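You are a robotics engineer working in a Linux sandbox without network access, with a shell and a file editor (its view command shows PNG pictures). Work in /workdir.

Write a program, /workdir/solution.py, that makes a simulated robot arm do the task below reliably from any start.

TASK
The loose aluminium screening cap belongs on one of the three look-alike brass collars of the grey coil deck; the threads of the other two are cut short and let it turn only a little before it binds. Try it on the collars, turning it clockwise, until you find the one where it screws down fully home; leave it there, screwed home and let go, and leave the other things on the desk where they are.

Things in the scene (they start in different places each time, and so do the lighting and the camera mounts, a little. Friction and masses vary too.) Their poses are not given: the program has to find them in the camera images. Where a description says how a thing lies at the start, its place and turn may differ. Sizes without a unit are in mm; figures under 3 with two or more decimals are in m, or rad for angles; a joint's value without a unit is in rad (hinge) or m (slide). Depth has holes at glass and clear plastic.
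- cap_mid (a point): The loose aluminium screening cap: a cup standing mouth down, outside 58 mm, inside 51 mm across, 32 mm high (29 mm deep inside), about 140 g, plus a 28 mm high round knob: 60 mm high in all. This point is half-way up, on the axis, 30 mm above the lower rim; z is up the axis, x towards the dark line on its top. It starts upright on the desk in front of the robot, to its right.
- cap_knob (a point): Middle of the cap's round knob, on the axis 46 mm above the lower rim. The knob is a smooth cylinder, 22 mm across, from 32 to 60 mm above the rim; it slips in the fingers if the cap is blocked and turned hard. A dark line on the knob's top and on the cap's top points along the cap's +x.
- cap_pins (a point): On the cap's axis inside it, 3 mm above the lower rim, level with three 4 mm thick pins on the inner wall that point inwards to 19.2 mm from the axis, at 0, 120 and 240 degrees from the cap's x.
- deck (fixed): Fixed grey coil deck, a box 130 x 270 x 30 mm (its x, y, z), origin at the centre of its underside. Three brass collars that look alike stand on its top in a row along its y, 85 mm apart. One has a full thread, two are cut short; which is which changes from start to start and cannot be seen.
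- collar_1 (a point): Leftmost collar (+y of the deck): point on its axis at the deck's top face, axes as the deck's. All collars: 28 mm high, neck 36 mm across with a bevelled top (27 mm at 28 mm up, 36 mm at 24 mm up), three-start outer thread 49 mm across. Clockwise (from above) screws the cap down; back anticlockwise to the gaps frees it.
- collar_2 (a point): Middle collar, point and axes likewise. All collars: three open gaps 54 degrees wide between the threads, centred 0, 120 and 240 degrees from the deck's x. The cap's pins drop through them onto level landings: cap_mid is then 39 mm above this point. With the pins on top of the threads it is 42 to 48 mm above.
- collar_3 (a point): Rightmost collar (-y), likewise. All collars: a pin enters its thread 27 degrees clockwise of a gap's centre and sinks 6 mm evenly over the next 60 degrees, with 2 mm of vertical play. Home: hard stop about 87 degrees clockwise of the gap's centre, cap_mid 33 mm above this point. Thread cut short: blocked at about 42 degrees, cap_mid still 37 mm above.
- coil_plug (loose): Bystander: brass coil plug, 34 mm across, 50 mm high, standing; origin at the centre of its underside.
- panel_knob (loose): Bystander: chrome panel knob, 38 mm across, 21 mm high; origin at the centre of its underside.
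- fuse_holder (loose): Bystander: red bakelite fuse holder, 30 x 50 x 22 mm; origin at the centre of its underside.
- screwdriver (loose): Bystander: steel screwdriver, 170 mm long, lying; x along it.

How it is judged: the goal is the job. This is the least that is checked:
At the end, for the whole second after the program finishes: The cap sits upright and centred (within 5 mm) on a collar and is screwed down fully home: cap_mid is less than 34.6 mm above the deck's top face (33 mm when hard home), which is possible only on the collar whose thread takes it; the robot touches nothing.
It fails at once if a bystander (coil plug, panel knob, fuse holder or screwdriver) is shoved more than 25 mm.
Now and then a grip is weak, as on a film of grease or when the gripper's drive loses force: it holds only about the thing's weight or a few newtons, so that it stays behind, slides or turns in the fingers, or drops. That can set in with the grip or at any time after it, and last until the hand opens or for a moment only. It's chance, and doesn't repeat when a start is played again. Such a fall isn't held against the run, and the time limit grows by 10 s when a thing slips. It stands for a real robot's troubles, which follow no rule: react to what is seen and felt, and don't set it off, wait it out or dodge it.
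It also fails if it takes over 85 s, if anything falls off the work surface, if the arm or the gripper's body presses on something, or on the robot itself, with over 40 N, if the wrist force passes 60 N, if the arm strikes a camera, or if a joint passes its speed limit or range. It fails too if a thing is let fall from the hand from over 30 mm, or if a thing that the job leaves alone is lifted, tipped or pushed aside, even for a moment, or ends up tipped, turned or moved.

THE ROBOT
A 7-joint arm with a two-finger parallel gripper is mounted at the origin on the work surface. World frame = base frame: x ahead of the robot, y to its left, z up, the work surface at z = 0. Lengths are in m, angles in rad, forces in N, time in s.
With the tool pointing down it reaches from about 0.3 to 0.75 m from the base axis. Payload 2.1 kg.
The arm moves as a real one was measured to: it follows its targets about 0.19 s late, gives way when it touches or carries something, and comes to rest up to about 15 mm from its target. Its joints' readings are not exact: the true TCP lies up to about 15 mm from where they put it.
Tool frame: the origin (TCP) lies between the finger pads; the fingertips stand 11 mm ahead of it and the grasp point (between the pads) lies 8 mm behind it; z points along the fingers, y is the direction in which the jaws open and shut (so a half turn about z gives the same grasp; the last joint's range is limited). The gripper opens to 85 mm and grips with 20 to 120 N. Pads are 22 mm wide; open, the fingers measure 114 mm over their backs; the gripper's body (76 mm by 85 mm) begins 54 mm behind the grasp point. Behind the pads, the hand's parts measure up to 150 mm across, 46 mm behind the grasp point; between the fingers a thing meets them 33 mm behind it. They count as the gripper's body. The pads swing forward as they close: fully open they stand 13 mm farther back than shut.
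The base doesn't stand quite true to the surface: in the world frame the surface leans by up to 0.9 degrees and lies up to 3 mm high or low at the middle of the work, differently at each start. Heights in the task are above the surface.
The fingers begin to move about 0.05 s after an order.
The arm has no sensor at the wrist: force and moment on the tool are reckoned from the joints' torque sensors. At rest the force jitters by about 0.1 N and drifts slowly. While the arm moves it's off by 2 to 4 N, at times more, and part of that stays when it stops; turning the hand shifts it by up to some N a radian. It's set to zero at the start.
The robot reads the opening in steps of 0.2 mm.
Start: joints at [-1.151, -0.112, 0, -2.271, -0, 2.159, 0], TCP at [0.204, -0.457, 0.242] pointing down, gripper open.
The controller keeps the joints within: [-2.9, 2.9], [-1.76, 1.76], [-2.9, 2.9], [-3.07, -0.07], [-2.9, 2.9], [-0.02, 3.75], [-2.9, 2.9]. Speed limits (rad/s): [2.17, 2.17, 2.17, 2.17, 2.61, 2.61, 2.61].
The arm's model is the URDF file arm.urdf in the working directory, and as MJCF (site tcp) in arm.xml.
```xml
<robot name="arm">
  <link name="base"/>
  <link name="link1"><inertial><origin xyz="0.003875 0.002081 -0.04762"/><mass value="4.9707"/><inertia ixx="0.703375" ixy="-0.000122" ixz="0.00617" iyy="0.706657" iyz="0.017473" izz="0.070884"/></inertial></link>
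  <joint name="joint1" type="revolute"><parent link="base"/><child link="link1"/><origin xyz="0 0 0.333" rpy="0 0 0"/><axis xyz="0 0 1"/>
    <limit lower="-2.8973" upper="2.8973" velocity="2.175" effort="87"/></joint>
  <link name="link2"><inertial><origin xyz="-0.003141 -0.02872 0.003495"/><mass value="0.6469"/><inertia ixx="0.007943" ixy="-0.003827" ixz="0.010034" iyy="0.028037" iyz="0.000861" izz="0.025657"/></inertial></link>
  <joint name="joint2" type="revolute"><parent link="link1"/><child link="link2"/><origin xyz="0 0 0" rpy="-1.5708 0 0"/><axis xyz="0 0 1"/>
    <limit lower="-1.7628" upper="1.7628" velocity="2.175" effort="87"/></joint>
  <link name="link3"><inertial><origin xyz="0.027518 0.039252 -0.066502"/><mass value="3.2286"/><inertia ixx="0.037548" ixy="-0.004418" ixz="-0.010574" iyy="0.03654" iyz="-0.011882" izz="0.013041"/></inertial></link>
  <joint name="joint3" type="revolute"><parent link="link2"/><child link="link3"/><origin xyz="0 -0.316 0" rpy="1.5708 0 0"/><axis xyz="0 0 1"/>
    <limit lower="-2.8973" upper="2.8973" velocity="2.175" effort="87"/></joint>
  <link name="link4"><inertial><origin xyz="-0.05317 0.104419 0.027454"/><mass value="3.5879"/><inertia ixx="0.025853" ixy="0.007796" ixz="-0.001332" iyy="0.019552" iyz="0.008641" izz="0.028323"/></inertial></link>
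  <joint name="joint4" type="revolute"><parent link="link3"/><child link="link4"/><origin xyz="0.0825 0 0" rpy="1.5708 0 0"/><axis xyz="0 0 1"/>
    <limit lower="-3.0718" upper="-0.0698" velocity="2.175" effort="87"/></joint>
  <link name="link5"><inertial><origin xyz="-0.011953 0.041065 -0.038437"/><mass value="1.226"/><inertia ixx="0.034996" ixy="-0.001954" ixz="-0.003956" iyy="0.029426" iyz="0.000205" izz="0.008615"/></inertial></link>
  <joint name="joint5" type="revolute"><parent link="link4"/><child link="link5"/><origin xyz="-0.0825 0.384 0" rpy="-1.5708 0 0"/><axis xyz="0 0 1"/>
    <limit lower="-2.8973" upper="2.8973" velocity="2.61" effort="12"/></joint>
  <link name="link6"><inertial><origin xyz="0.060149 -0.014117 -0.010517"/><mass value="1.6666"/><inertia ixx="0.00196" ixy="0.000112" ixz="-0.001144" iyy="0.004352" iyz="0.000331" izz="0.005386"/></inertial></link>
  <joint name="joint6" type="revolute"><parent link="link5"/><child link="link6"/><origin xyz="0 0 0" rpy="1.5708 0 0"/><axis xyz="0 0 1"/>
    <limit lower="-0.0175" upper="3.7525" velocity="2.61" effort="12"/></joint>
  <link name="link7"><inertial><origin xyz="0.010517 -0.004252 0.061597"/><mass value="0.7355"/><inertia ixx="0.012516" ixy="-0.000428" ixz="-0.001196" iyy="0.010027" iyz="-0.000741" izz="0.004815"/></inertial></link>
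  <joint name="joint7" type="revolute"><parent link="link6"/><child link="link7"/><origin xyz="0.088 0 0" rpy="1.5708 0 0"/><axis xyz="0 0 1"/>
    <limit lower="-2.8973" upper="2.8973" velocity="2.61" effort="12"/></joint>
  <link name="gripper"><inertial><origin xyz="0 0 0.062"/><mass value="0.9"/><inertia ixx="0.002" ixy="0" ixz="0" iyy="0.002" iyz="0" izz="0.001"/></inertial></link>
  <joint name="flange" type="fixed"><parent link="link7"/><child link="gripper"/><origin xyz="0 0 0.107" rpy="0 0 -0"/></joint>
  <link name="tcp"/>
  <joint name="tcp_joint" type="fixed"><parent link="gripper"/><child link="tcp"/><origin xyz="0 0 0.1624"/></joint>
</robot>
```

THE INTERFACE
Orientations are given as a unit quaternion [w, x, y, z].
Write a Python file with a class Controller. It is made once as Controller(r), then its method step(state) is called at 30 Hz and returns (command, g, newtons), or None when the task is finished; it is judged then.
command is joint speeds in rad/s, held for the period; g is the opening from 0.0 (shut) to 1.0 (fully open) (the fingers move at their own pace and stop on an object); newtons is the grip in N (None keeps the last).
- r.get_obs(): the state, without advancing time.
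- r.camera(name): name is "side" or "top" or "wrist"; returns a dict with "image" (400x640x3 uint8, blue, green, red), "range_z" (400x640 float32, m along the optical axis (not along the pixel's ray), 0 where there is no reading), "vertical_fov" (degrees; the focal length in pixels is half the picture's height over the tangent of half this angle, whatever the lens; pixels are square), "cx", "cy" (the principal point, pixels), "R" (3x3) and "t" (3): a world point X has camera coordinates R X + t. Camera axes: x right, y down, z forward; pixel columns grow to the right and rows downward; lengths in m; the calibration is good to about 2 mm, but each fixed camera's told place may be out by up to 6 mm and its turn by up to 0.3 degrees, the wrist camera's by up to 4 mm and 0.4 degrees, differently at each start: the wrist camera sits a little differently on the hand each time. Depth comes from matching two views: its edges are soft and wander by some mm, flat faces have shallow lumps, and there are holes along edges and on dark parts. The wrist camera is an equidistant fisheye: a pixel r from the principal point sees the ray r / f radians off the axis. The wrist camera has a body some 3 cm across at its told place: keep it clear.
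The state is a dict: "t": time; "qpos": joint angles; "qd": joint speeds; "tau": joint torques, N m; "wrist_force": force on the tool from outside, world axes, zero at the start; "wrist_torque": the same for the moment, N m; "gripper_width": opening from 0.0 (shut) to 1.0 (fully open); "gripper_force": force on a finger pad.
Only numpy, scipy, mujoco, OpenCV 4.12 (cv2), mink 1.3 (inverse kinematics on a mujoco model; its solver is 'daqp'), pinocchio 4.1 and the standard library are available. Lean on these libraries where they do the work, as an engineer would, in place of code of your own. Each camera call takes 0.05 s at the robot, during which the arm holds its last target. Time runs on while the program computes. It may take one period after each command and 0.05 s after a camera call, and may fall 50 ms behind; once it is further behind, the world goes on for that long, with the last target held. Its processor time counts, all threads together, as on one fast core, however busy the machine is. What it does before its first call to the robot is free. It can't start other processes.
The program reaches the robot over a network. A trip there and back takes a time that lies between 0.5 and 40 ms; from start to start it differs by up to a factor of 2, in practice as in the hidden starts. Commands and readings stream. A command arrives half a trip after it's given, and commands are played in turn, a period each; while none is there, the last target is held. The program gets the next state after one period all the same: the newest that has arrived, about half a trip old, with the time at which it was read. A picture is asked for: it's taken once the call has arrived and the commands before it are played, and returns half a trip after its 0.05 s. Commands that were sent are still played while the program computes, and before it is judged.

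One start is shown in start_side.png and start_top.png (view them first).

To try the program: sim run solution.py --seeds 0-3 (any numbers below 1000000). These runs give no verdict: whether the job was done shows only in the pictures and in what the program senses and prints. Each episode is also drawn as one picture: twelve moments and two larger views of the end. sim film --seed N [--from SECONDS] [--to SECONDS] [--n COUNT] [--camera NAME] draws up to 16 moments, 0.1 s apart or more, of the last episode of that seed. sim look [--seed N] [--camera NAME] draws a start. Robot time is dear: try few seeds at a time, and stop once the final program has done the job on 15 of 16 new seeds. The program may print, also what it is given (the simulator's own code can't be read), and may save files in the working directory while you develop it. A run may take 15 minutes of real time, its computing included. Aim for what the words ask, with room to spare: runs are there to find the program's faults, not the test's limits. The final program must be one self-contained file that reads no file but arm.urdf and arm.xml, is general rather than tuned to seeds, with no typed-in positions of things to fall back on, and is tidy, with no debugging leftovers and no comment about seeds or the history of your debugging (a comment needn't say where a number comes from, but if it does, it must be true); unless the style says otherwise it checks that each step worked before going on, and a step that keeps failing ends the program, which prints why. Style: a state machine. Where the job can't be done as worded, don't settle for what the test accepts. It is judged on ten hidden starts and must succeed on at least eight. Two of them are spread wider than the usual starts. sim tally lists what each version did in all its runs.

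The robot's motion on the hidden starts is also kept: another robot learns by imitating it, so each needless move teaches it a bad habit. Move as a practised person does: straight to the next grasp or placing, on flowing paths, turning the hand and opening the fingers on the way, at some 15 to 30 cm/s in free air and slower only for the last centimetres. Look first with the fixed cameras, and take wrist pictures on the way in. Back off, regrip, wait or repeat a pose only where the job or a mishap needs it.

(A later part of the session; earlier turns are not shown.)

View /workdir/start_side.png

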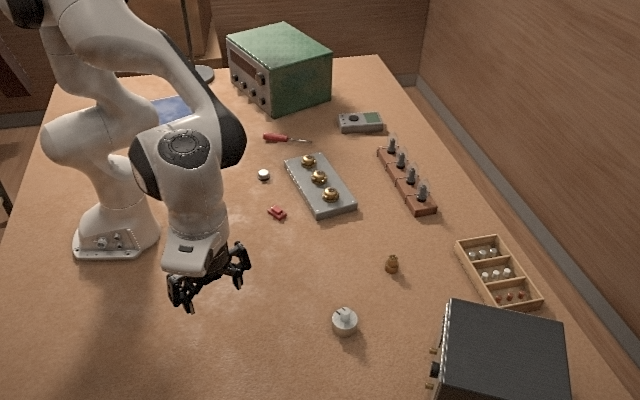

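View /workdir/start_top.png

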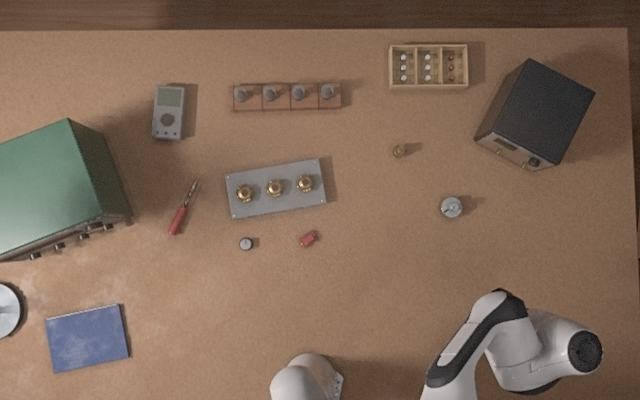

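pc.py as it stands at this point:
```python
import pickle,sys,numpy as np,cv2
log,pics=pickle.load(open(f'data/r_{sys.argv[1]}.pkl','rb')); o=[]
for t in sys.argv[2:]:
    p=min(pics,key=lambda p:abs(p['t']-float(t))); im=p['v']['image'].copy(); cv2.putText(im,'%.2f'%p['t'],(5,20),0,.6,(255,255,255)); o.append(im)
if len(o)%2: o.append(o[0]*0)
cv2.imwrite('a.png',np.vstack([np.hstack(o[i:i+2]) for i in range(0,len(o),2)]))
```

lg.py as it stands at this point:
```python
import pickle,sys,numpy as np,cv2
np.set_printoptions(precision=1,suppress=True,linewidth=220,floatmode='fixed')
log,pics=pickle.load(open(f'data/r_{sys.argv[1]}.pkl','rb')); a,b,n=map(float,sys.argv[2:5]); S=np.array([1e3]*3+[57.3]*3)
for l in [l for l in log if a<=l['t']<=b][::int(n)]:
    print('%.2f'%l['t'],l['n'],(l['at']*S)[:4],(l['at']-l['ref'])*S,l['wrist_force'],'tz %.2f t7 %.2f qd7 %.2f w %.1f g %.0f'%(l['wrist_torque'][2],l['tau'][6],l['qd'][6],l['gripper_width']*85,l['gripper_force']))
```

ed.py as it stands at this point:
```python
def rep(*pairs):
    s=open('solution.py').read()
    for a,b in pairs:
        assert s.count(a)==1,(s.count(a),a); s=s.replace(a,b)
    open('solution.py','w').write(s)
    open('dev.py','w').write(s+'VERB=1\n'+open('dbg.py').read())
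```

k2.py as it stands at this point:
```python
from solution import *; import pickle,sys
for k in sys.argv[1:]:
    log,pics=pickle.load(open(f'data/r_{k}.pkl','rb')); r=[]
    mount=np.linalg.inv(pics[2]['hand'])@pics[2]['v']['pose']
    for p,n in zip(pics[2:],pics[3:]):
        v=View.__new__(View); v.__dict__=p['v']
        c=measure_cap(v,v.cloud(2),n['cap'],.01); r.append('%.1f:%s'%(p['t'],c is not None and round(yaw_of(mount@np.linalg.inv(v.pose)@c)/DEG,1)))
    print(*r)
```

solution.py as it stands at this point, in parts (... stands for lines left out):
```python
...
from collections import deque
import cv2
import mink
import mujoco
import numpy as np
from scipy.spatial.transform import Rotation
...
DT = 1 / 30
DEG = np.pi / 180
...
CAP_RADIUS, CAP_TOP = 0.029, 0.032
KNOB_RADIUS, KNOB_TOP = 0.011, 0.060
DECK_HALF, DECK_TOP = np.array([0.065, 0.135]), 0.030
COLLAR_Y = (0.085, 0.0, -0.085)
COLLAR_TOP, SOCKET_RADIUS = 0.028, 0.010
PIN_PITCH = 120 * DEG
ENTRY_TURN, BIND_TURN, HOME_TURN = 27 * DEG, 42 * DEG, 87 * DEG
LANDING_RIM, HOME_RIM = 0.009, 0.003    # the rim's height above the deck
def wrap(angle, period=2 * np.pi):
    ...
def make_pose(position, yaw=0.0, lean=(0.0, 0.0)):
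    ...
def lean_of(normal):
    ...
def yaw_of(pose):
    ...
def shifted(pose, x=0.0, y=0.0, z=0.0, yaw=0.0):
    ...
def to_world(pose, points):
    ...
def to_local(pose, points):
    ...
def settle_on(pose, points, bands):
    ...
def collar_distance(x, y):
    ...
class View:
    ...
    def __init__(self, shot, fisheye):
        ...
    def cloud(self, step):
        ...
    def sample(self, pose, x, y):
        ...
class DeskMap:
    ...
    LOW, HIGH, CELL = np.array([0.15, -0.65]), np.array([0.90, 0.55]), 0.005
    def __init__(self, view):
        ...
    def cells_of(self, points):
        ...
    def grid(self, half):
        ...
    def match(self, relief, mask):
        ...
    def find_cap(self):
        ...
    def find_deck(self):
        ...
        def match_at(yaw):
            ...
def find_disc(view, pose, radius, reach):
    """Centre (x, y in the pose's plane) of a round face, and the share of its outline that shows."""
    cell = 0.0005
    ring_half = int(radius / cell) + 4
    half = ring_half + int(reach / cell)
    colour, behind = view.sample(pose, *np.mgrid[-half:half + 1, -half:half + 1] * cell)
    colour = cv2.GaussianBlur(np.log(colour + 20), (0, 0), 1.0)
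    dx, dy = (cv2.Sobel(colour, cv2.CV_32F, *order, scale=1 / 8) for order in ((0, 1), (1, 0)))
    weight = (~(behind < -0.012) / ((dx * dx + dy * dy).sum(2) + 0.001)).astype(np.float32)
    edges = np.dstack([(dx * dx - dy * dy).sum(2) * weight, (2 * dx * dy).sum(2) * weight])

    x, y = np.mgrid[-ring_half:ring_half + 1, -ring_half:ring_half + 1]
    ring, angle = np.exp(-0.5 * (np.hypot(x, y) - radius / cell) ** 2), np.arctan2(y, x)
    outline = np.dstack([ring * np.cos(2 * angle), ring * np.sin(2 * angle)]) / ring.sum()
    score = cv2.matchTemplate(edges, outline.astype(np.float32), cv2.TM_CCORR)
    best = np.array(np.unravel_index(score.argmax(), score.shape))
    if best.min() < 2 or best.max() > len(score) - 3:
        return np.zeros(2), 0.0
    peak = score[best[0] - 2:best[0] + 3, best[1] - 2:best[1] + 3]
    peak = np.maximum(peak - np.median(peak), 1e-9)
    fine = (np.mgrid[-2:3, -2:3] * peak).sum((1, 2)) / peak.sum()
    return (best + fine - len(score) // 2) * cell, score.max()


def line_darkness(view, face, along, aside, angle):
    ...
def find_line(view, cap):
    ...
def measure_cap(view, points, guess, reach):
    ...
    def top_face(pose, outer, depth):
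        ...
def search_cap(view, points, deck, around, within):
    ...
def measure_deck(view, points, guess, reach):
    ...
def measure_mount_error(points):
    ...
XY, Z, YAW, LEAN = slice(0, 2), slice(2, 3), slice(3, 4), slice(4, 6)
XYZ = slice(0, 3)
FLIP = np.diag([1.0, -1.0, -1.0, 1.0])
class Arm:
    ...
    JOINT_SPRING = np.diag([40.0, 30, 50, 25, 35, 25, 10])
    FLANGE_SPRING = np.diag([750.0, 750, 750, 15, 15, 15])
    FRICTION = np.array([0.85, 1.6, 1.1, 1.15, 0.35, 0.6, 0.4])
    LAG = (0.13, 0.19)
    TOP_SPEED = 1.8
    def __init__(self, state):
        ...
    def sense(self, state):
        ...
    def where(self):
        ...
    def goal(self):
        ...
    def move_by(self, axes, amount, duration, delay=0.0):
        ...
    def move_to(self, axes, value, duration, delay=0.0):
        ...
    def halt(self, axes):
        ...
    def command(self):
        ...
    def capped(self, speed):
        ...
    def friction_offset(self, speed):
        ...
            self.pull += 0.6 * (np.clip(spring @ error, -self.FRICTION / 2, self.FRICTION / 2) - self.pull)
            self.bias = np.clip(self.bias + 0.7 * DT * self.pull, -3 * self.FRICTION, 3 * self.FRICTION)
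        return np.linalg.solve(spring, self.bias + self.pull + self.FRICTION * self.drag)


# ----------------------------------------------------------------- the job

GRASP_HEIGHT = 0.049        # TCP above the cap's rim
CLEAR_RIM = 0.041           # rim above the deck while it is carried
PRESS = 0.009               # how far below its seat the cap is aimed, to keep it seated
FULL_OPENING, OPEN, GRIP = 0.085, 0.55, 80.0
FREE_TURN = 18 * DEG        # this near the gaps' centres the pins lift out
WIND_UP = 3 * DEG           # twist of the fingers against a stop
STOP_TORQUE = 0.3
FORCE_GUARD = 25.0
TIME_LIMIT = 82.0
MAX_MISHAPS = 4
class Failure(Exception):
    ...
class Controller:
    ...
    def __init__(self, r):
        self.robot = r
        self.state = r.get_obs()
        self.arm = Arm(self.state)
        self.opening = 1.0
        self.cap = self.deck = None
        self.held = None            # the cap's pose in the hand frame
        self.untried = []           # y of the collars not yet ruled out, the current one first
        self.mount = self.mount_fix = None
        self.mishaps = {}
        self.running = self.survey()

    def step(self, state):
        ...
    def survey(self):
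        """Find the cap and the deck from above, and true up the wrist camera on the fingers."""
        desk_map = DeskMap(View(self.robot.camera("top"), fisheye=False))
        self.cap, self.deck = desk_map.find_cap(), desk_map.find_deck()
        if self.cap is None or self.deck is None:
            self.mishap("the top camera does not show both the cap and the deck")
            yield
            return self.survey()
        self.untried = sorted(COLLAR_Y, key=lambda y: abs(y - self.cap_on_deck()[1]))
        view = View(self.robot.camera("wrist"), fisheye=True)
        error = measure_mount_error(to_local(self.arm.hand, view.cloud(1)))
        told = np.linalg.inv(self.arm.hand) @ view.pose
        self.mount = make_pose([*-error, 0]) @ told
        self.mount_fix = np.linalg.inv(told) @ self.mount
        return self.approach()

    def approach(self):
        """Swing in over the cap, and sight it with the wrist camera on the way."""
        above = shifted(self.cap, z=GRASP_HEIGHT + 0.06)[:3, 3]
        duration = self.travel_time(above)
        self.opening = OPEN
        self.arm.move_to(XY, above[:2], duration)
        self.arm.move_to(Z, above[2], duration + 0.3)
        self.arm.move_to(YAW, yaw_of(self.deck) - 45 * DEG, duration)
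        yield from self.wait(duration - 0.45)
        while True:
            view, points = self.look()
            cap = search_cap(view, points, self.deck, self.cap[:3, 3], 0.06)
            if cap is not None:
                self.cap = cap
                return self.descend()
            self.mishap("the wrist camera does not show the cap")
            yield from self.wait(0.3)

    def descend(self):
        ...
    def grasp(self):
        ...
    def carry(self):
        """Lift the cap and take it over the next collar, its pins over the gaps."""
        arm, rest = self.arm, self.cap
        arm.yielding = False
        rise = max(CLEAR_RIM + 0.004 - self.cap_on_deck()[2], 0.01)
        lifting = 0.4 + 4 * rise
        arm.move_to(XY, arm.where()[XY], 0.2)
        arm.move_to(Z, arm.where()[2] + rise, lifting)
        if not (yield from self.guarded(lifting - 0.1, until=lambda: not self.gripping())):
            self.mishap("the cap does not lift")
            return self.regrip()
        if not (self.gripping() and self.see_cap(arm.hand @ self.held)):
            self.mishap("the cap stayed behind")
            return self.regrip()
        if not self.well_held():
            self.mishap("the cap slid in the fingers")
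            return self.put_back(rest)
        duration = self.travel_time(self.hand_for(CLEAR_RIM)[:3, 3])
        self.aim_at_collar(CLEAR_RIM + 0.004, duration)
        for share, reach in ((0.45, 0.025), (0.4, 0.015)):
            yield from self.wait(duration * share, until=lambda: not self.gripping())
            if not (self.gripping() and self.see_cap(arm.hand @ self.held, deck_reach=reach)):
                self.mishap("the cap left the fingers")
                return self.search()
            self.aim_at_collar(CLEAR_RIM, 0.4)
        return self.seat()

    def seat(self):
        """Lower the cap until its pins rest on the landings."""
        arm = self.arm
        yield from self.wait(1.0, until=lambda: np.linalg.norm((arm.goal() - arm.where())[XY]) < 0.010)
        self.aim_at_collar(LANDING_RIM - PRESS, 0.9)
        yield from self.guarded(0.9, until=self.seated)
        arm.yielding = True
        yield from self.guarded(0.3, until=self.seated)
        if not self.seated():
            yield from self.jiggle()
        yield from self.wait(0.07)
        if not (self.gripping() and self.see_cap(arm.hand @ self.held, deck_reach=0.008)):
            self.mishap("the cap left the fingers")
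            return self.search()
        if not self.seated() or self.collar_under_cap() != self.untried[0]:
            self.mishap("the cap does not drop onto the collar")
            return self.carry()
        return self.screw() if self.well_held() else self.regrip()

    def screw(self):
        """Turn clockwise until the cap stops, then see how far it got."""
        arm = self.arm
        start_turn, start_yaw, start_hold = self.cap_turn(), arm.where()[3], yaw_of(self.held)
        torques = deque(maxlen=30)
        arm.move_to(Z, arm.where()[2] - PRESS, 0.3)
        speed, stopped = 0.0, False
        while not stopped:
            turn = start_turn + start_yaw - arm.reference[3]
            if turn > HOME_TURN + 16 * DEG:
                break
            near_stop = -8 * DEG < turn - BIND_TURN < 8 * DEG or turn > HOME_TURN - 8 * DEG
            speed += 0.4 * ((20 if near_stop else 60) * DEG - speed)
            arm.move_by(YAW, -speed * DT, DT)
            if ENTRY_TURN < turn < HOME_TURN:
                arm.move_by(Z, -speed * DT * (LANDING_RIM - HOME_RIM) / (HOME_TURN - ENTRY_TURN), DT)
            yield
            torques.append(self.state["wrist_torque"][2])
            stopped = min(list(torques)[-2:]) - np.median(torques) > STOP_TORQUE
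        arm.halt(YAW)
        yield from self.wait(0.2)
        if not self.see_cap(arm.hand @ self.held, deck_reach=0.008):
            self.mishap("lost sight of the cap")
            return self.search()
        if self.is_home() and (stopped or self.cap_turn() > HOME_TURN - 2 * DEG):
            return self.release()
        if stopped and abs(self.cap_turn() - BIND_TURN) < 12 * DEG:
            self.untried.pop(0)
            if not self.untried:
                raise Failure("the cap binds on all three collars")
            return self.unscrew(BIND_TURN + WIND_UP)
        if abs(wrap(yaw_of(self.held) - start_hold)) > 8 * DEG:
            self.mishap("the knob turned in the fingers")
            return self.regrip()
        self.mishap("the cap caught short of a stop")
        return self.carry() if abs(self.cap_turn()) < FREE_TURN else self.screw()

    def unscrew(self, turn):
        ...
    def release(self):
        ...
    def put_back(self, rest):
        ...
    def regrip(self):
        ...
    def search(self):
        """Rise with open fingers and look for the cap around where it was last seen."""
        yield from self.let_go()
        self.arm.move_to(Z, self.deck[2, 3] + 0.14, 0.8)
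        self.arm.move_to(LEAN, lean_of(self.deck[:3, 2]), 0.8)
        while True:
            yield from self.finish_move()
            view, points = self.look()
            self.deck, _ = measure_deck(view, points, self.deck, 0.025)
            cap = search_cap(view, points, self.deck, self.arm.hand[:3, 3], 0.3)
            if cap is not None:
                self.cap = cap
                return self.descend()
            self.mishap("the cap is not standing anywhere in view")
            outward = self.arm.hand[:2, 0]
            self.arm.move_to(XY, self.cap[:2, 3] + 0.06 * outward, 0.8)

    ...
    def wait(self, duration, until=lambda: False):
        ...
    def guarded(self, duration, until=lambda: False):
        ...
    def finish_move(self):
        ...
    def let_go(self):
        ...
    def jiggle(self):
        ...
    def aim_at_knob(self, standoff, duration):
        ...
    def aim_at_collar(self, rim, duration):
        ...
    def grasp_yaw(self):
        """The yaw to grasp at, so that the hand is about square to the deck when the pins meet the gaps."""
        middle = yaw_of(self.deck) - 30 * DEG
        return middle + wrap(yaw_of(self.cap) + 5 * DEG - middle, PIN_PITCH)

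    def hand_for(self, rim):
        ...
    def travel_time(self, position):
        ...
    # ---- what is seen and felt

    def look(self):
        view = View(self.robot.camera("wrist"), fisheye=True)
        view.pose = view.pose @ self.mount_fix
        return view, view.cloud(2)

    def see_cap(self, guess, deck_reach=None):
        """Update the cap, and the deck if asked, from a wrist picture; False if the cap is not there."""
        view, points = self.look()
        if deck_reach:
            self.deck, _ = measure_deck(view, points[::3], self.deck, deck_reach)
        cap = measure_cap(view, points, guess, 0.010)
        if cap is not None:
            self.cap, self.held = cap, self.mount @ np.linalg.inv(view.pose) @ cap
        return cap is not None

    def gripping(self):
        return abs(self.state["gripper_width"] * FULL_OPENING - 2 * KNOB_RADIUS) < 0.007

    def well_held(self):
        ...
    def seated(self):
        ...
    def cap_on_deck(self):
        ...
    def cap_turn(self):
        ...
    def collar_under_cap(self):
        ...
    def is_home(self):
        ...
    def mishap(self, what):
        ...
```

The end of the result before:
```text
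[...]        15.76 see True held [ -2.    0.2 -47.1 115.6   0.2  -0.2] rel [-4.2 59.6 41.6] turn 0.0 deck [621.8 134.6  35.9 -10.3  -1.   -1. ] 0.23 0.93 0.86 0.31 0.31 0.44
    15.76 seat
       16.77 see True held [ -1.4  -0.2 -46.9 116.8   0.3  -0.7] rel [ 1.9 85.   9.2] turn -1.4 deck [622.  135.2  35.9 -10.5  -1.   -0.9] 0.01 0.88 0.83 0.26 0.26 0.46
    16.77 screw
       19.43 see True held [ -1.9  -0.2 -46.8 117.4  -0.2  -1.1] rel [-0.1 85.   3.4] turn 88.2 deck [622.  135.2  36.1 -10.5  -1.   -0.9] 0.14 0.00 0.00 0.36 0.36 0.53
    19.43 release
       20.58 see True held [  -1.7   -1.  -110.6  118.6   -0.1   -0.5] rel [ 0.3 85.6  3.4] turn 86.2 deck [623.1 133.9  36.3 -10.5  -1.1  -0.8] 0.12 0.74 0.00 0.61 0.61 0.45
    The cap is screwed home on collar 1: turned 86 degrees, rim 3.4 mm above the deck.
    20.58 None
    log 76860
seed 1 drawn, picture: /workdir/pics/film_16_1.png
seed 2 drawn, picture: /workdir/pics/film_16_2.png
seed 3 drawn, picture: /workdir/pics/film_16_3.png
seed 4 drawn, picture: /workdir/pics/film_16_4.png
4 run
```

```bash
cd /workdir; python pc.py 30461 5.38 16.48 20.36 26.1; python lg.py 30461 5.7 7.6 3; python lg.py 30461 2.5 3.9 3; python lg.py 76860 18.9 20.6 2
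```

View /workdir/a.png

```text
5.72 carry [462.7 -89.0 115.3  26.7] [-25.7 -55.7   2.0   2.6  -0.6   0.2] [1.0 4.4 0.0] tz 0.40 t7 0.81 qd7 0.69 w 19.4 g 78
5.83 carry [473.6 -64.0 114.5  25.6] [-25.7 -55.1   1.5   2.6  -0.6   0.0] [ 0.8  4.1 -2.0] tz 0.35 t7 0.76 qd7 0.72 w 19.4 g 78
5.92 carry [484.1 -38.0 113.6  24.4] [-25.3 -51.8   0.7   2.6  -0.6  -0.1] [-0.4  5.8 -2.1] tz 0.46 t7 0.87 qd7 0.70 w 19.4 g 78
6.03 carry [494.6 -12.8 113.0  23.2] [-23.9 -47.0   0.2   2.4  -0.6  -0.2] [ 2.4  3.0 -1.0] tz 0.20 t7 0.59 qd7 0.65 w 19.4 g 78
6.12 carry [505.0  10.5 112.8  22.1] [-21.3 -41.2  -0.1   2.1  -0.6  -0.3] [ 0.6  5.3 -1.5] tz 0.39 t7 0.78 qd7 0.58 w 19.4 g 78
6.22 seat [514.5  31.3 112.5  21.0] [-18.2 -34.4  -0.5   1.8  -0.5  -0.3] [ 0.7  5.2 -2.1] tz 0.37 t7 0.75 qd7 0.50 w 19.4 g 78
6.38 seat [526.0  56.2 111.9  19.9] [-11.7 -17.0  -3.5   1.4  -0.0  -0.0] [ 0.1  4.0 -2.0] tz 0.24 t7 0.61 qd7 0.30 w 19.4 g 78
6.47 seat [531.2  66.1 111.5  19.2] [-9.7 -8.7 -7.6  1.4  0.5  0.2] [ 3.8  3.8 -3.5] tz 0.25 t7 0.65 qd7 0.28 w 19.4 g 78
6.58 seat [536.0  72.6 112.6  18.3] [-6.0  0.3 -8.1  0.9  0.9  0.4] [ 2.1  5.6 -3.1] tz 0.40 t7 0.79 qd7 0.24 w 19.4 g 78
6.67 seat [539.5  75.7 115.4  17.6] [-2.6  4.3 -2.2  0.2  0.9  0.4] [ 0.6  5.5 -1.3] tz 0.38 t7 0.75 qd7 0.16 w 19.4 g 78
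6.78 seat [542.1  74.7 117.6  17.2] [-0.1  3.4  5.4 -0.1  0.6  0.1] [ 1.3  4.9 -1.2] tz 0.38 t7 0.74 qd7 0.08 w 19.4 g 78
6.88 seat [542.9  73.0 117.2  17.1] [ 0.6  1.9 11.5 -0.2  0.4 -0.0] [ 1.5  6.0 -1.5] tz 0.50 t7 0.89 qd7 0.02 w 19.4 g 78
6.97 seat [543.6  72.2 114.3  17.0] [ 1.2  1.2 15.4 -0.3  0.3 -0.1] [3.3 6.1 0.5] tz 0.50 t7 0.90 qd7 0.02 w 19.4 g 78
7.08 seat [543.3  71.7 108.4  17.0] [ 0.9  0.8 16.0 -0.3  0.3 -0.1] [-4.8  2.8 17.8] tz 0.25 t7 0.66 qd7 0.00 w 19.4 g 81
7.17 seat [544.9  71.9 108.2  17.0] [ 2.4  1.0 21.2 -0.3  0.3 -0.5] [-2.1  4.1  8.4] tz 0.35 t7 0.73 qd7 0.00 w 19.4 g 79
7.28 seat [546.9  71.9 104.9  17.1] [ 4.5  1.1 21.7 -0.3  0.4 -1.0] [3.6 5.4 4.9] tz 0.39 t7 0.77 qd7 0.00 w 19.4 g 79
7.38 seat [548.7  72.0  97.5  17.1] [ 6.2  1.2 15.7 -0.3  0.4 -1.3] [5.0 6.2 3.6] tz 0.27 t7 0.64 qd7 0.00 w 19.4 g 79
7.47 seat [548.9  73.4  91.4  17.1] [ 6.4  2.7  9.6 -0.2  0.4 -1.2] [-1.3  4.1 13.2] tz 0.36 t7 0.76 qd7 0.01 w 19.4 g 81
2.52 descend [ 381.2 -259.2   95.1   23.6] [  0.9   0.8  -0.4 -10.9   0.5  -0.2] [1.0 5.6 0.7] tz 0.47 t7 0.13 qd7 -1.09 w 46.8 g 0
2.67 descend [ 381.6 -260.0   95.3   31.1] [-0.4  0.0  3.1 -4.1  0.2 -0.3] [ 1.0  6.0 -0.6] tz 0.48 t7 0.12 qd7 -0.50 w 46.8 g 0
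2.77 descend [ 381.5 -260.0   95.1   33.5] [-2.5 -0.2  9.0 -1.6 -0.1 -0.3] [-0.3  6.4  0.3] tz 0.53 t7 0.23 qd7 -0.30 w 46.8 g 0
2.88 descend [ 381.1 -259.7   92.8   34.7] [-3.9  0.1 14.8 -0.4 -0.2 -0.2] [0.9 6.0 1.3] tz 0.45 t7 0.09 qd7 -0.14 w 46.8 g 0
2.98 descend [ 381.7 -259.9   88.1   35.2] [-3.3  0.1 18.5  0.1 -0.1 -0.1] [0.2 5.6 1.7] tz 0.44 t7 0.08 qd7 -0.04 w 46.8 g 0
3.08 descend [ 382.9 -260.4   81.1   35.3] [-2.1 -0.2 18.8  0.1 -0.1 -0.2] [-0.5  5.7  2.0] tz 0.47 t7 0.44 qd7 -0.00 w 46.8 g 0
3.17 descend [ 383.9 -260.8   72.5   35.3] [-1.0 -0.4 14.8  0.2  0.0 -0.1] [1.1 4.9 2.1] tz 0.37 t7 0.62 qd7 0.00 w 46.8 g 0
3.27 descend [ 384.5 -260.8   63.6   35.4] [-0.4 -0.4  7.0  0.2  0.1 -0.1] [0.9 5.3 1.0] tz 0.41 t7 0.82 qd7 0.01 w 46.8 g 0
3.38 descend [ 384.4 -260.6   56.5   35.2] [-0.5 -0.2 -0.1  0.1  0.3  0.1] [0.6 6.4 0.6] tz 0.48 t7 0.89 qd7 0.03 w 46.8 g 0
3.48 grasp [ 384.3 -260.4   52.9   35.1] [-0.6 -0.0 -3.7 -0.0  0.3  0.2] [1.6 6.2 1.7] tz 0.46 t7 0.84 qd7 0.02 w 46.8 g 0
3.58 grasp [ 384.6 -260.6   52.4   35.1] [-0.3 -0.2 -4.2 -0.1  0.3  0.1] [2.7 7.3 0.5] tz 0.52 t7 0.91 qd7 0.01 w 40.8 g 0
3.67 grasp [ 385.7 -261.3   53.1   35.1] [ 0.8 -1.0 -3.5 -0.1  0.2  0.0] [ 0.6  6.0 -0.9] tz 0.47 t7 0.87 qd7 0.00 w 26.1 g 0
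3.77 grasp [ 386.6 -261.9   53.9   35.1] [ 1.6 -1.5 -2.7 -0.1  0.1 -0.1] [ 0.8  7.5 -4.0] tz 0.60 t7 0.97 qd7 -0.00 w 19.4 g 78
18.93 screw [637.7 217.9  85.7 -88.4] [-0.6 -0.8  9.8  7.2 -0.0  0.2] [-1.3  2.2  6.3] tz -0.13 t7 0.21 qd7 0.59 w 19.7 g 79
18.99 screw [637.5 217.9  85.5 -90.4] [-0.8 -0.9  9.6  6.5 -0.0  0.2] [-0.6  1.4  4.7] tz -0.14 t7 0.23 qd7 0.49 w 19.7 g 79
19.06 screw [637.4 217.8  85.3 -92.2] [-0.9 -0.9  9.4  6.1 -0.0  0.2] [-0.4  1.3  5.5] tz -0.11 t7 0.25 qd7 0.41 w 19.7 g 79
19.12 screw [637.2 217.8  85.2 -93.6] [-1.0 -0.9  9.3  6.0 -0.0  0.3] [-3.8  1.8  6.8] tz 0.08 t7 0.47 qd7 0.35 w 19.7 g 80
19.19 screw [637.1 217.9  85.1 -94.8] [-1.2 -0.9  9.2  6.1 -0.0  0.3] [-3.4  1.5  7.9] tz 0.28 t7 0.66 qd7 0.29 w 19.7 g 80
19.26 screw [637.0 217.9  85.1 -95.9] [-1.3 -0.9  9.2  0.9 -0.0  0.3] [-3.7  0.3  7.8] tz 0.57 t7 0.96 qd7 0.26 w 19.7 g 80
19.32 screw [636.9 217.9  85.1 -96.7] [-1.4 -0.8  9.2 -1.3 -0.0  0.3] [-2.9  0.4  8.1] tz 0.67 t7 0.77 qd7 0.07 w 19.7 g 80
19.39 screw [636.9 218.0  85.1 -96.5] [-1.4 -0.8  9.2 -1.1 -0.0  0.3] [-2.7  0.4  8.2] tz 0.54 t7 -0.04 qd7 -0.19 w 19.7 g 80
19.52 release [636.9 218.0  85.1 -95.5] [-0.4 -0.2  2.4 -0.2 -0.0  0.3] [-1.2  1.4  8.5] tz 0.26 t7 -0.11 qd7 -0.05 w 19.7 g 80
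19.58 release [636.7 217.9  84.7 -95.4] [-0.2 -0.1 -0.4 -0.1 -0.1  0.3] [1.3 4.5 4.4] tz -0.23 t7 -0.27 qd7 -0.00 w 25.4 g 2
19.65 release [636.7 217.9  84.7 -95.4] [-0.2 -0.0 -0.4 -0.1 -0.1  0.3] [2.3 4.2 0.5] tz -0.22 t7 -0.27 qd7 -0.00 w 35.3 g 0
19.72 release [636.7 217.9  84.7 -95.4] [-0.2 -0.0 -1.9 -0.1 -0.1  0.3] [2.1 4.0 0.7] tz -0.24 t7 -0.27 qd7 0.00 w 45.1 g 0
19.78 release [636.7 217.9  84.7 -95.4] [-0.2 -0.0 -6.1 -0.1 -0.1  0.3] [1.5 4.3 0.7] tz -0.20 t7 -0.22 qd7 0.00 w 46.8 g 0
19.85 release [636.8 217.9  84.7 -95.4] [ -0.2  -0.0 -12.3  -0.1  -0.1   0.3] [1.3 3.5 0.9] tz -0.18 t7 -0.22 qd7 0.00 w 46.8 g 0
19.92 release [637.0 218.0  85.4 -95.4] [  0.1   0.0 -19.2  -0.1  -0.0   0.3] [0.8 4.7 0.6] tz -0.18 t7 -0.27 qd7 -0.00 w 46.8 g 0
19.98 release [637.6 218.3  87.6 -95.5] [  0.7   0.3 -25.3  -0.1   0.0   0.1] [ 2.5  2.6 -2.6] tz -0.19 t7 -0.33 qd7 0.00 w 46.8 g 0
20.05 release [637.8 218.3  91.8 -95.5] [  0.9   0.3 -29.7  -0.1   0.0   0.1] [ 1.4  0.7 -2.3] tz -0.08 t7 -0.28 qd7 0.00 w 46.8 g 0
20.12 release [637.9 218.4  98.2 -95.5] [  0.9   0.4 -31.3  -0.1  -0.0   0.2] [ 0.6  3.2 -1.5] tz -0.13 t7 -0.40 qd7 0.00 w 46.8 g 0
20.18 release [638.5 218.7 106.7 -95.5] [  1.6   0.7 -29.8  -0.1   0.0   0.1] [ 0.3  1.5 -1.8] tz -0.05 t7 -0.40 qd7 0.00 w 46.8 g 0
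20.25 release [639.4 219.2 116.4 -95.5] [  2.5   1.3 -25.3  -0.1   0.0  -0.0] [ 1.4  2.4 -1.2] tz -0.13 t7 -0.54 qd7 0.00 w 46.8 g 0
20.32 release [640.0 219.6 126.2 -95.5] [  3.1   1.6 -18.5  -0.1   0.1  -0.2] [ 1.8  1.2 -0.3] tz -0.12 t7 -0.53 qd7 -0.01 w 46.8 g 0
20.38 release [640.1 219.7 135.0 -95.4] [  3.1   1.7 -10.1  -0.0   0.1  -0.2] [1.4 4.2 0.1] tz -0.17 t7 -0.59 qd7 -0.02 w 46.8 g 0
20.45 release [639.6 219.4 142.1 -95.3] [ 2.7  1.5 -3.0  0.0  0.1 -0.2] [3.6 4.2 1.1] tz -0.28 t7 -0.69 qd7 -0.01 w 46.8 g 0
20.52 release [638.8 219.0 146.8 -95.3] [ 1.9  1.0  1.7  0.1  0.1 -0.2] [0.7 1.9 0.6] tz -0.10 t7 -0.49 qd7 -0.01 w 46.8 g 0
20.58 None [638.1 218.6 149.0 -95.3] [ 1.2  0.6  3.9  0.1  0.0 -0.1] [ 1.3  1.1 -0.3] tz -0.10 t7 -0.49 qd7 -0.00 w 46.8 g 0
```

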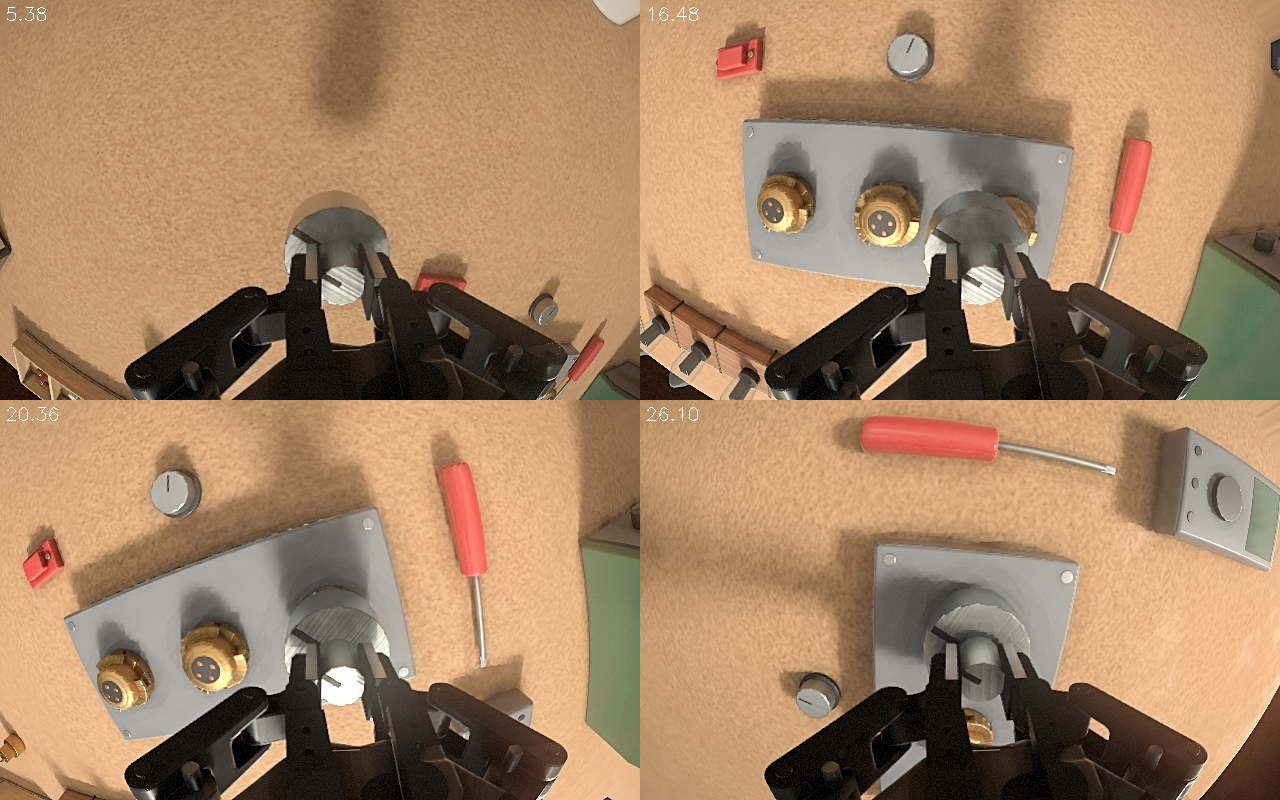

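```bash
cd /workdir; python - <<'E'
from ed import rep
rep(('''cv2.TM_CCORR)
''','''cv2.TM_CCORR)
    face = (np.hypot(x, y) * cell < radius - 0.002).astype(np.float32)
    sunken = (behind > 0.006).astype(np.float32)
    score -= np.minimum(cv2.matchTemplate(sunken, face / face.sum(), cv2.TM_CCORR) * 2, 0.3)
'''),
('GRASP_HEIGHT = 0.049 ','GRASP_HEIGHT = 0.051 '),
('''        return self.approach()

    def approach(self):''','''        view.pose = view.pose @ self.mount_fix
        sighted = self.sight_cap(view, view.cloud(2))
        return self.approach(self.grasp_yaw() if sighted else yaw_of(self.deck) - 45 * DEG)

    def approach(self, yaw):'''),
('''        self.arm.move_to(YAW, yaw_of(self.deck) - 45 * DEG, duration)
''','''        self.arm.move_to(YAW, yaw, duration + 0.3)
'''),
('''        while True:
            view, points = self.look()
            cap = search_cap(view, points, self.deck, self.cap[:3, 3], 0.06)
            if cap is not None:
                self.cap = cap
                return self.descend()
            self.mishap("the wrist camera does not show the cap")
            yield from self.wait(0.3)
''','''        while not self.sight_cap(*self.look()):
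            self.mishap("the wrist camera does not show the cap")
            yield from self.wait(0.3)
        return self.descend()
'''),
('''    def see_cap(self''','''    def sight_cap(self, view, points):
        """Pick the cap out on the desk; its shift from the last estimate holds for the deck as well."""
        cap = search_cap(view, points, self.deck, self.cap[:3, 3], 0.06)
        if cap is not None:
            self.deck[:3, 3] += cap[:3, 3] - self.cap[:3, 3]
            self.cap = cap
        return cap is not None

    def see_cap(self'''),
('''            self.deck, _ = measure_deck(view, points[::3]''','''            self.deck, self.collars_seen = measure_deck(view, points[::3]'''),
('''        self.mount = self.mount_fix = None
''','''        self.collars_seen = 0       # in the last picture of the deck
        self.mount = self.mount_fix = None
'''),
('''        middle = yaw_of(self.deck) - 30 * DEG
        return middle + wrap''','''        if self.collar_under_cap() is not None:
            middle = yaw_of(self.deck) - self.cap_turn()
        else:
            middle = np.clip(self.arm.goal()[3], yaw_of(self.deck) - 45 * DEG, yaw_of(self.deck) - 25 * DEG)
        return middle + wrap'''),
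('''        rise = max(CLEAR_RIM + 0.004 - self.cap_on_deck()[2], 0.01)
''','''        travel_rim = CLEAR_RIM + (0.004 if self.collars_seen else 0.012)
        rise = max(travel_rim - self.cap_on_deck()[2], 0.01)
'''),
('self.aim_at_collar(CLEAR_RIM + 0.004, duration)','self.aim_at_collar(travel_rim, duration)'),
('''        if not (self.gripping() and self.see_cap(arm.hand @ self.held)):
            self.mishap("the cap stayed behind")
            return self.regrip()
''','''        if not self.gripping():
            self.mishap("the cap stayed behind")
            return self.regrip()
        self.see_cap(arm.hand @ self.held)
'''),
('''            if not (self.gripping() and self.see_cap(arm.hand @ self.held, deck_reach=reach)):
                self.mishap("the cap left the fingers")
                return self.search()
''','''            if not self.gripping():
                self.mishap("the cap left the fingers")
                return self.search()
            self.see_cap(arm.hand @ self.held, deck_reach=reach)
'''),
('''for share, reach in ((0.45, 0.025), (0.4, 0.015)):''','''for share, rim in ((0.45, travel_rim), (0.4, CLEAR_RIM)):'''),
('deck_reach=reach)\n            self.aim_at_collar(CLEAR_RIM, 0.4)','deck_reach=0.02)\n            self.aim_at_collar(rim, 0.4)'),
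('''        self.aim_at_collar(LANDING_RIM - PRESS, 0.9)
''','''        if self.collars_seen < 2:
            self.see_cap(arm.hand @ self.held, deck_reach=0.02)
            self.aim_at_collar(CLEAR_RIM, 0.3)
        self.aim_at_collar(LANDING_RIM - PRESS, 0.9)
'''),
('''        if not (self.gripping() and self.see_cap(arm.hand @ self.held, deck_reach=0.008)):
            self.mishap("the cap left the fingers")
            return self.search()
        if not self.seated() or self.collar_under_cap() != self.untried[0]:
''','''        self.cap = arm.hand @ self.held
        if not self.gripping():
            self.mishap("the cap left the fingers")
            return self.search()
        self.see_cap(self.cap, deck_reach=0.008)
        if self.collar_under_cap() != self.untried[0]:
'''),
('''        return abs(self.state["gripper_width"] * FULL_OPENING - 2 * KNOB_RADIUS) < 0.007''',
'''        return abs(self.state["gripper_width"] * FULL_OPENING - 2 * KNOB_RADIUS) < 0.007'''),
('''        arm = self.arm
        yield from self.wait(1.0, until=lambda: np.linalg.norm((arm.goal() - arm.where())[XY]) < 0.010)
''','''        arm = self.arm

        def landed():
            return self.seated() or not self.gripping()

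        yield from self.wait(1.0, until=lambda: np.linalg.norm((arm.goal() - arm.where())[XY]) < 0.010)
'''),
('self.guarded(0.9, until=self.seated)','self.guarded(0.9, until=landed)'),
('''self.guarded(0.3, until=self.seated)
        if not self.seated():''','''self.guarded(0.3, until=landed)
        if not landed():'''),
('np.clip(self.arm.goal()[3], yaw_of(self.deck) - 45 * DEG, yaw_of(self.deck) - 25 * DEG)','0.75 * (yaw_of(self.deck) - 30 * DEG) + 0.25 * self.arm.goal()[3]'),
)
E
python k2.py 30461 47211 85917 | cut -c1-600;  sim run dev.py --seeds 5-10 > o.txt; grep -v ' see True' o.txt | grep -Ev '^    [0-9.]+ (descend|grasp|carry|seat|screw|unscrew|release|None)$'
```

```text
3.8:-126.2 4.5:-126.2 5.4:-126.4 6.2:-125.4 7.5:-126.4 9.1:-123.8 10.1:-126.4 10.6:-126.2 11.0:-126.2 11.4:-125.8 12.6:-126.7 14.2:-123.8 15.2:-126.0 15.7:-126.1 16.1:-125.9 16.5:False 20.4:False 21.6:-117.0 22.3:-122.6 23.6:-126.1 26.1:-123.1
3.3:-10.8 3.9:-15.6 4.9:-14.3 5.7:-14.4 7.2:-13.5 8.8:-7.9 9.9:-14.5 10.3:-10.8 10.8:-15.5 11.2:-13.2 12.4:-12.3 14.1:-11.6 15.1:-12.6 15.4:-13.9 16.4:-15.7 17.0:-12.5 17.5:-13.3 17.9:-13.6 18.3:-17.2 19.4:-13.0 22.3:-13.5
4.1:-10.0 4.7:-10.5 5.3:-6.9 5.9:-4.7 7.1:-7.1 8.7:-9.0 9.7:-7.1 10.2:-7.1 10.6:-7.0 10.9:-7.8 12.0:-5.6 14.7:-5.5
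seed 5: ran (17.69 s, 0.07 s of it while the program computed)
  peaks (forces smoothed over 0.04 s; joint_speed as a share of its limit): {'wrist_N': 14.59, 'joint_speed': 0.48}
  printed:
    0.00 approach
    The cap is screwed home on collar 2: turned 86 degrees, rim 3.3 mm above the deck.
    log 50444
seed 6: ran (18.28 s, 0.2 s of it while the program computed)
  peaks (forces smoothed over 0.04 s; joint_speed as a share of its limit): {'wrist_N': 11.74, 'joint_speed': 0.47}
  printed:
    0.00 approach
    Stopped in state 'screw': the cap binds on all three collars.
    log 14257
seed 7: ran (12.22 s, 0.05 s of it while the program computed)
  peaks (forces smoothed over 0.04 s; joint_speed as a share of its limit): {'wrist_N': 14.85, 'joint_speed': 0.4}
  printed:
    0.00 approach
    The cap is screwed home on collar 3: turned 85 degrees, rim 3.1 mm above the deck.
    log 57544
seed 8: ran (16.96 s, 0.1 s of it while the program computed)
  peaks (forces smoothed over 0.04 s; joint_speed as a share of its limit): {'wrist_N': 12.39, 'joint_speed': 0.48}
  printed:
    0.00 approach
    1.8 s: the wrist camera does not show the cap.
    The cap is screwed home on collar 2: turned 86 degrees, rim 3.2 mm above the deck.
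    log 16604
seed 9: ran (20.97 s, 0.07 s of it while the program computed)
  peaks (forces smoothed over 0.04 s; joint_speed as a share of its limit): {'wrist_N': 10.61, 'joint_speed': 0.65}
  printed:
    0.00 approach
    The cap is screwed home on collar 1: turned 79 degrees, rim 3.3 mm above the deck.
    log 7491
seed 10: ran (16.52 s, 0.1 s of it while the program computed)
  peaks (forces smoothed over 0.04 s; joint_speed as a share of its limit): {'wrist_N': 9.1, 'joint_speed': 0.65}
  printed:
    0.00 approach
    The cap is screwed home on collar 2: turned 84 degrees, rim 3.1 mm above the deck.
    log 47148
seed 5 drawn, picture: /workdir/pics/film_22_5.png
seed 6 drawn, picture: /workdir/pics/film_22_6.png
seed 7 drawn, picture: /workdir/pics/film_22_7.png
seed 8 drawn, picture: /workdir/pics/film_22_8.png
seed 9 drawn, picture: /workdir/pics/film_22_9.png
seed 10 drawn, picture: /workdir/pics/film_22_10.png
6 run
```

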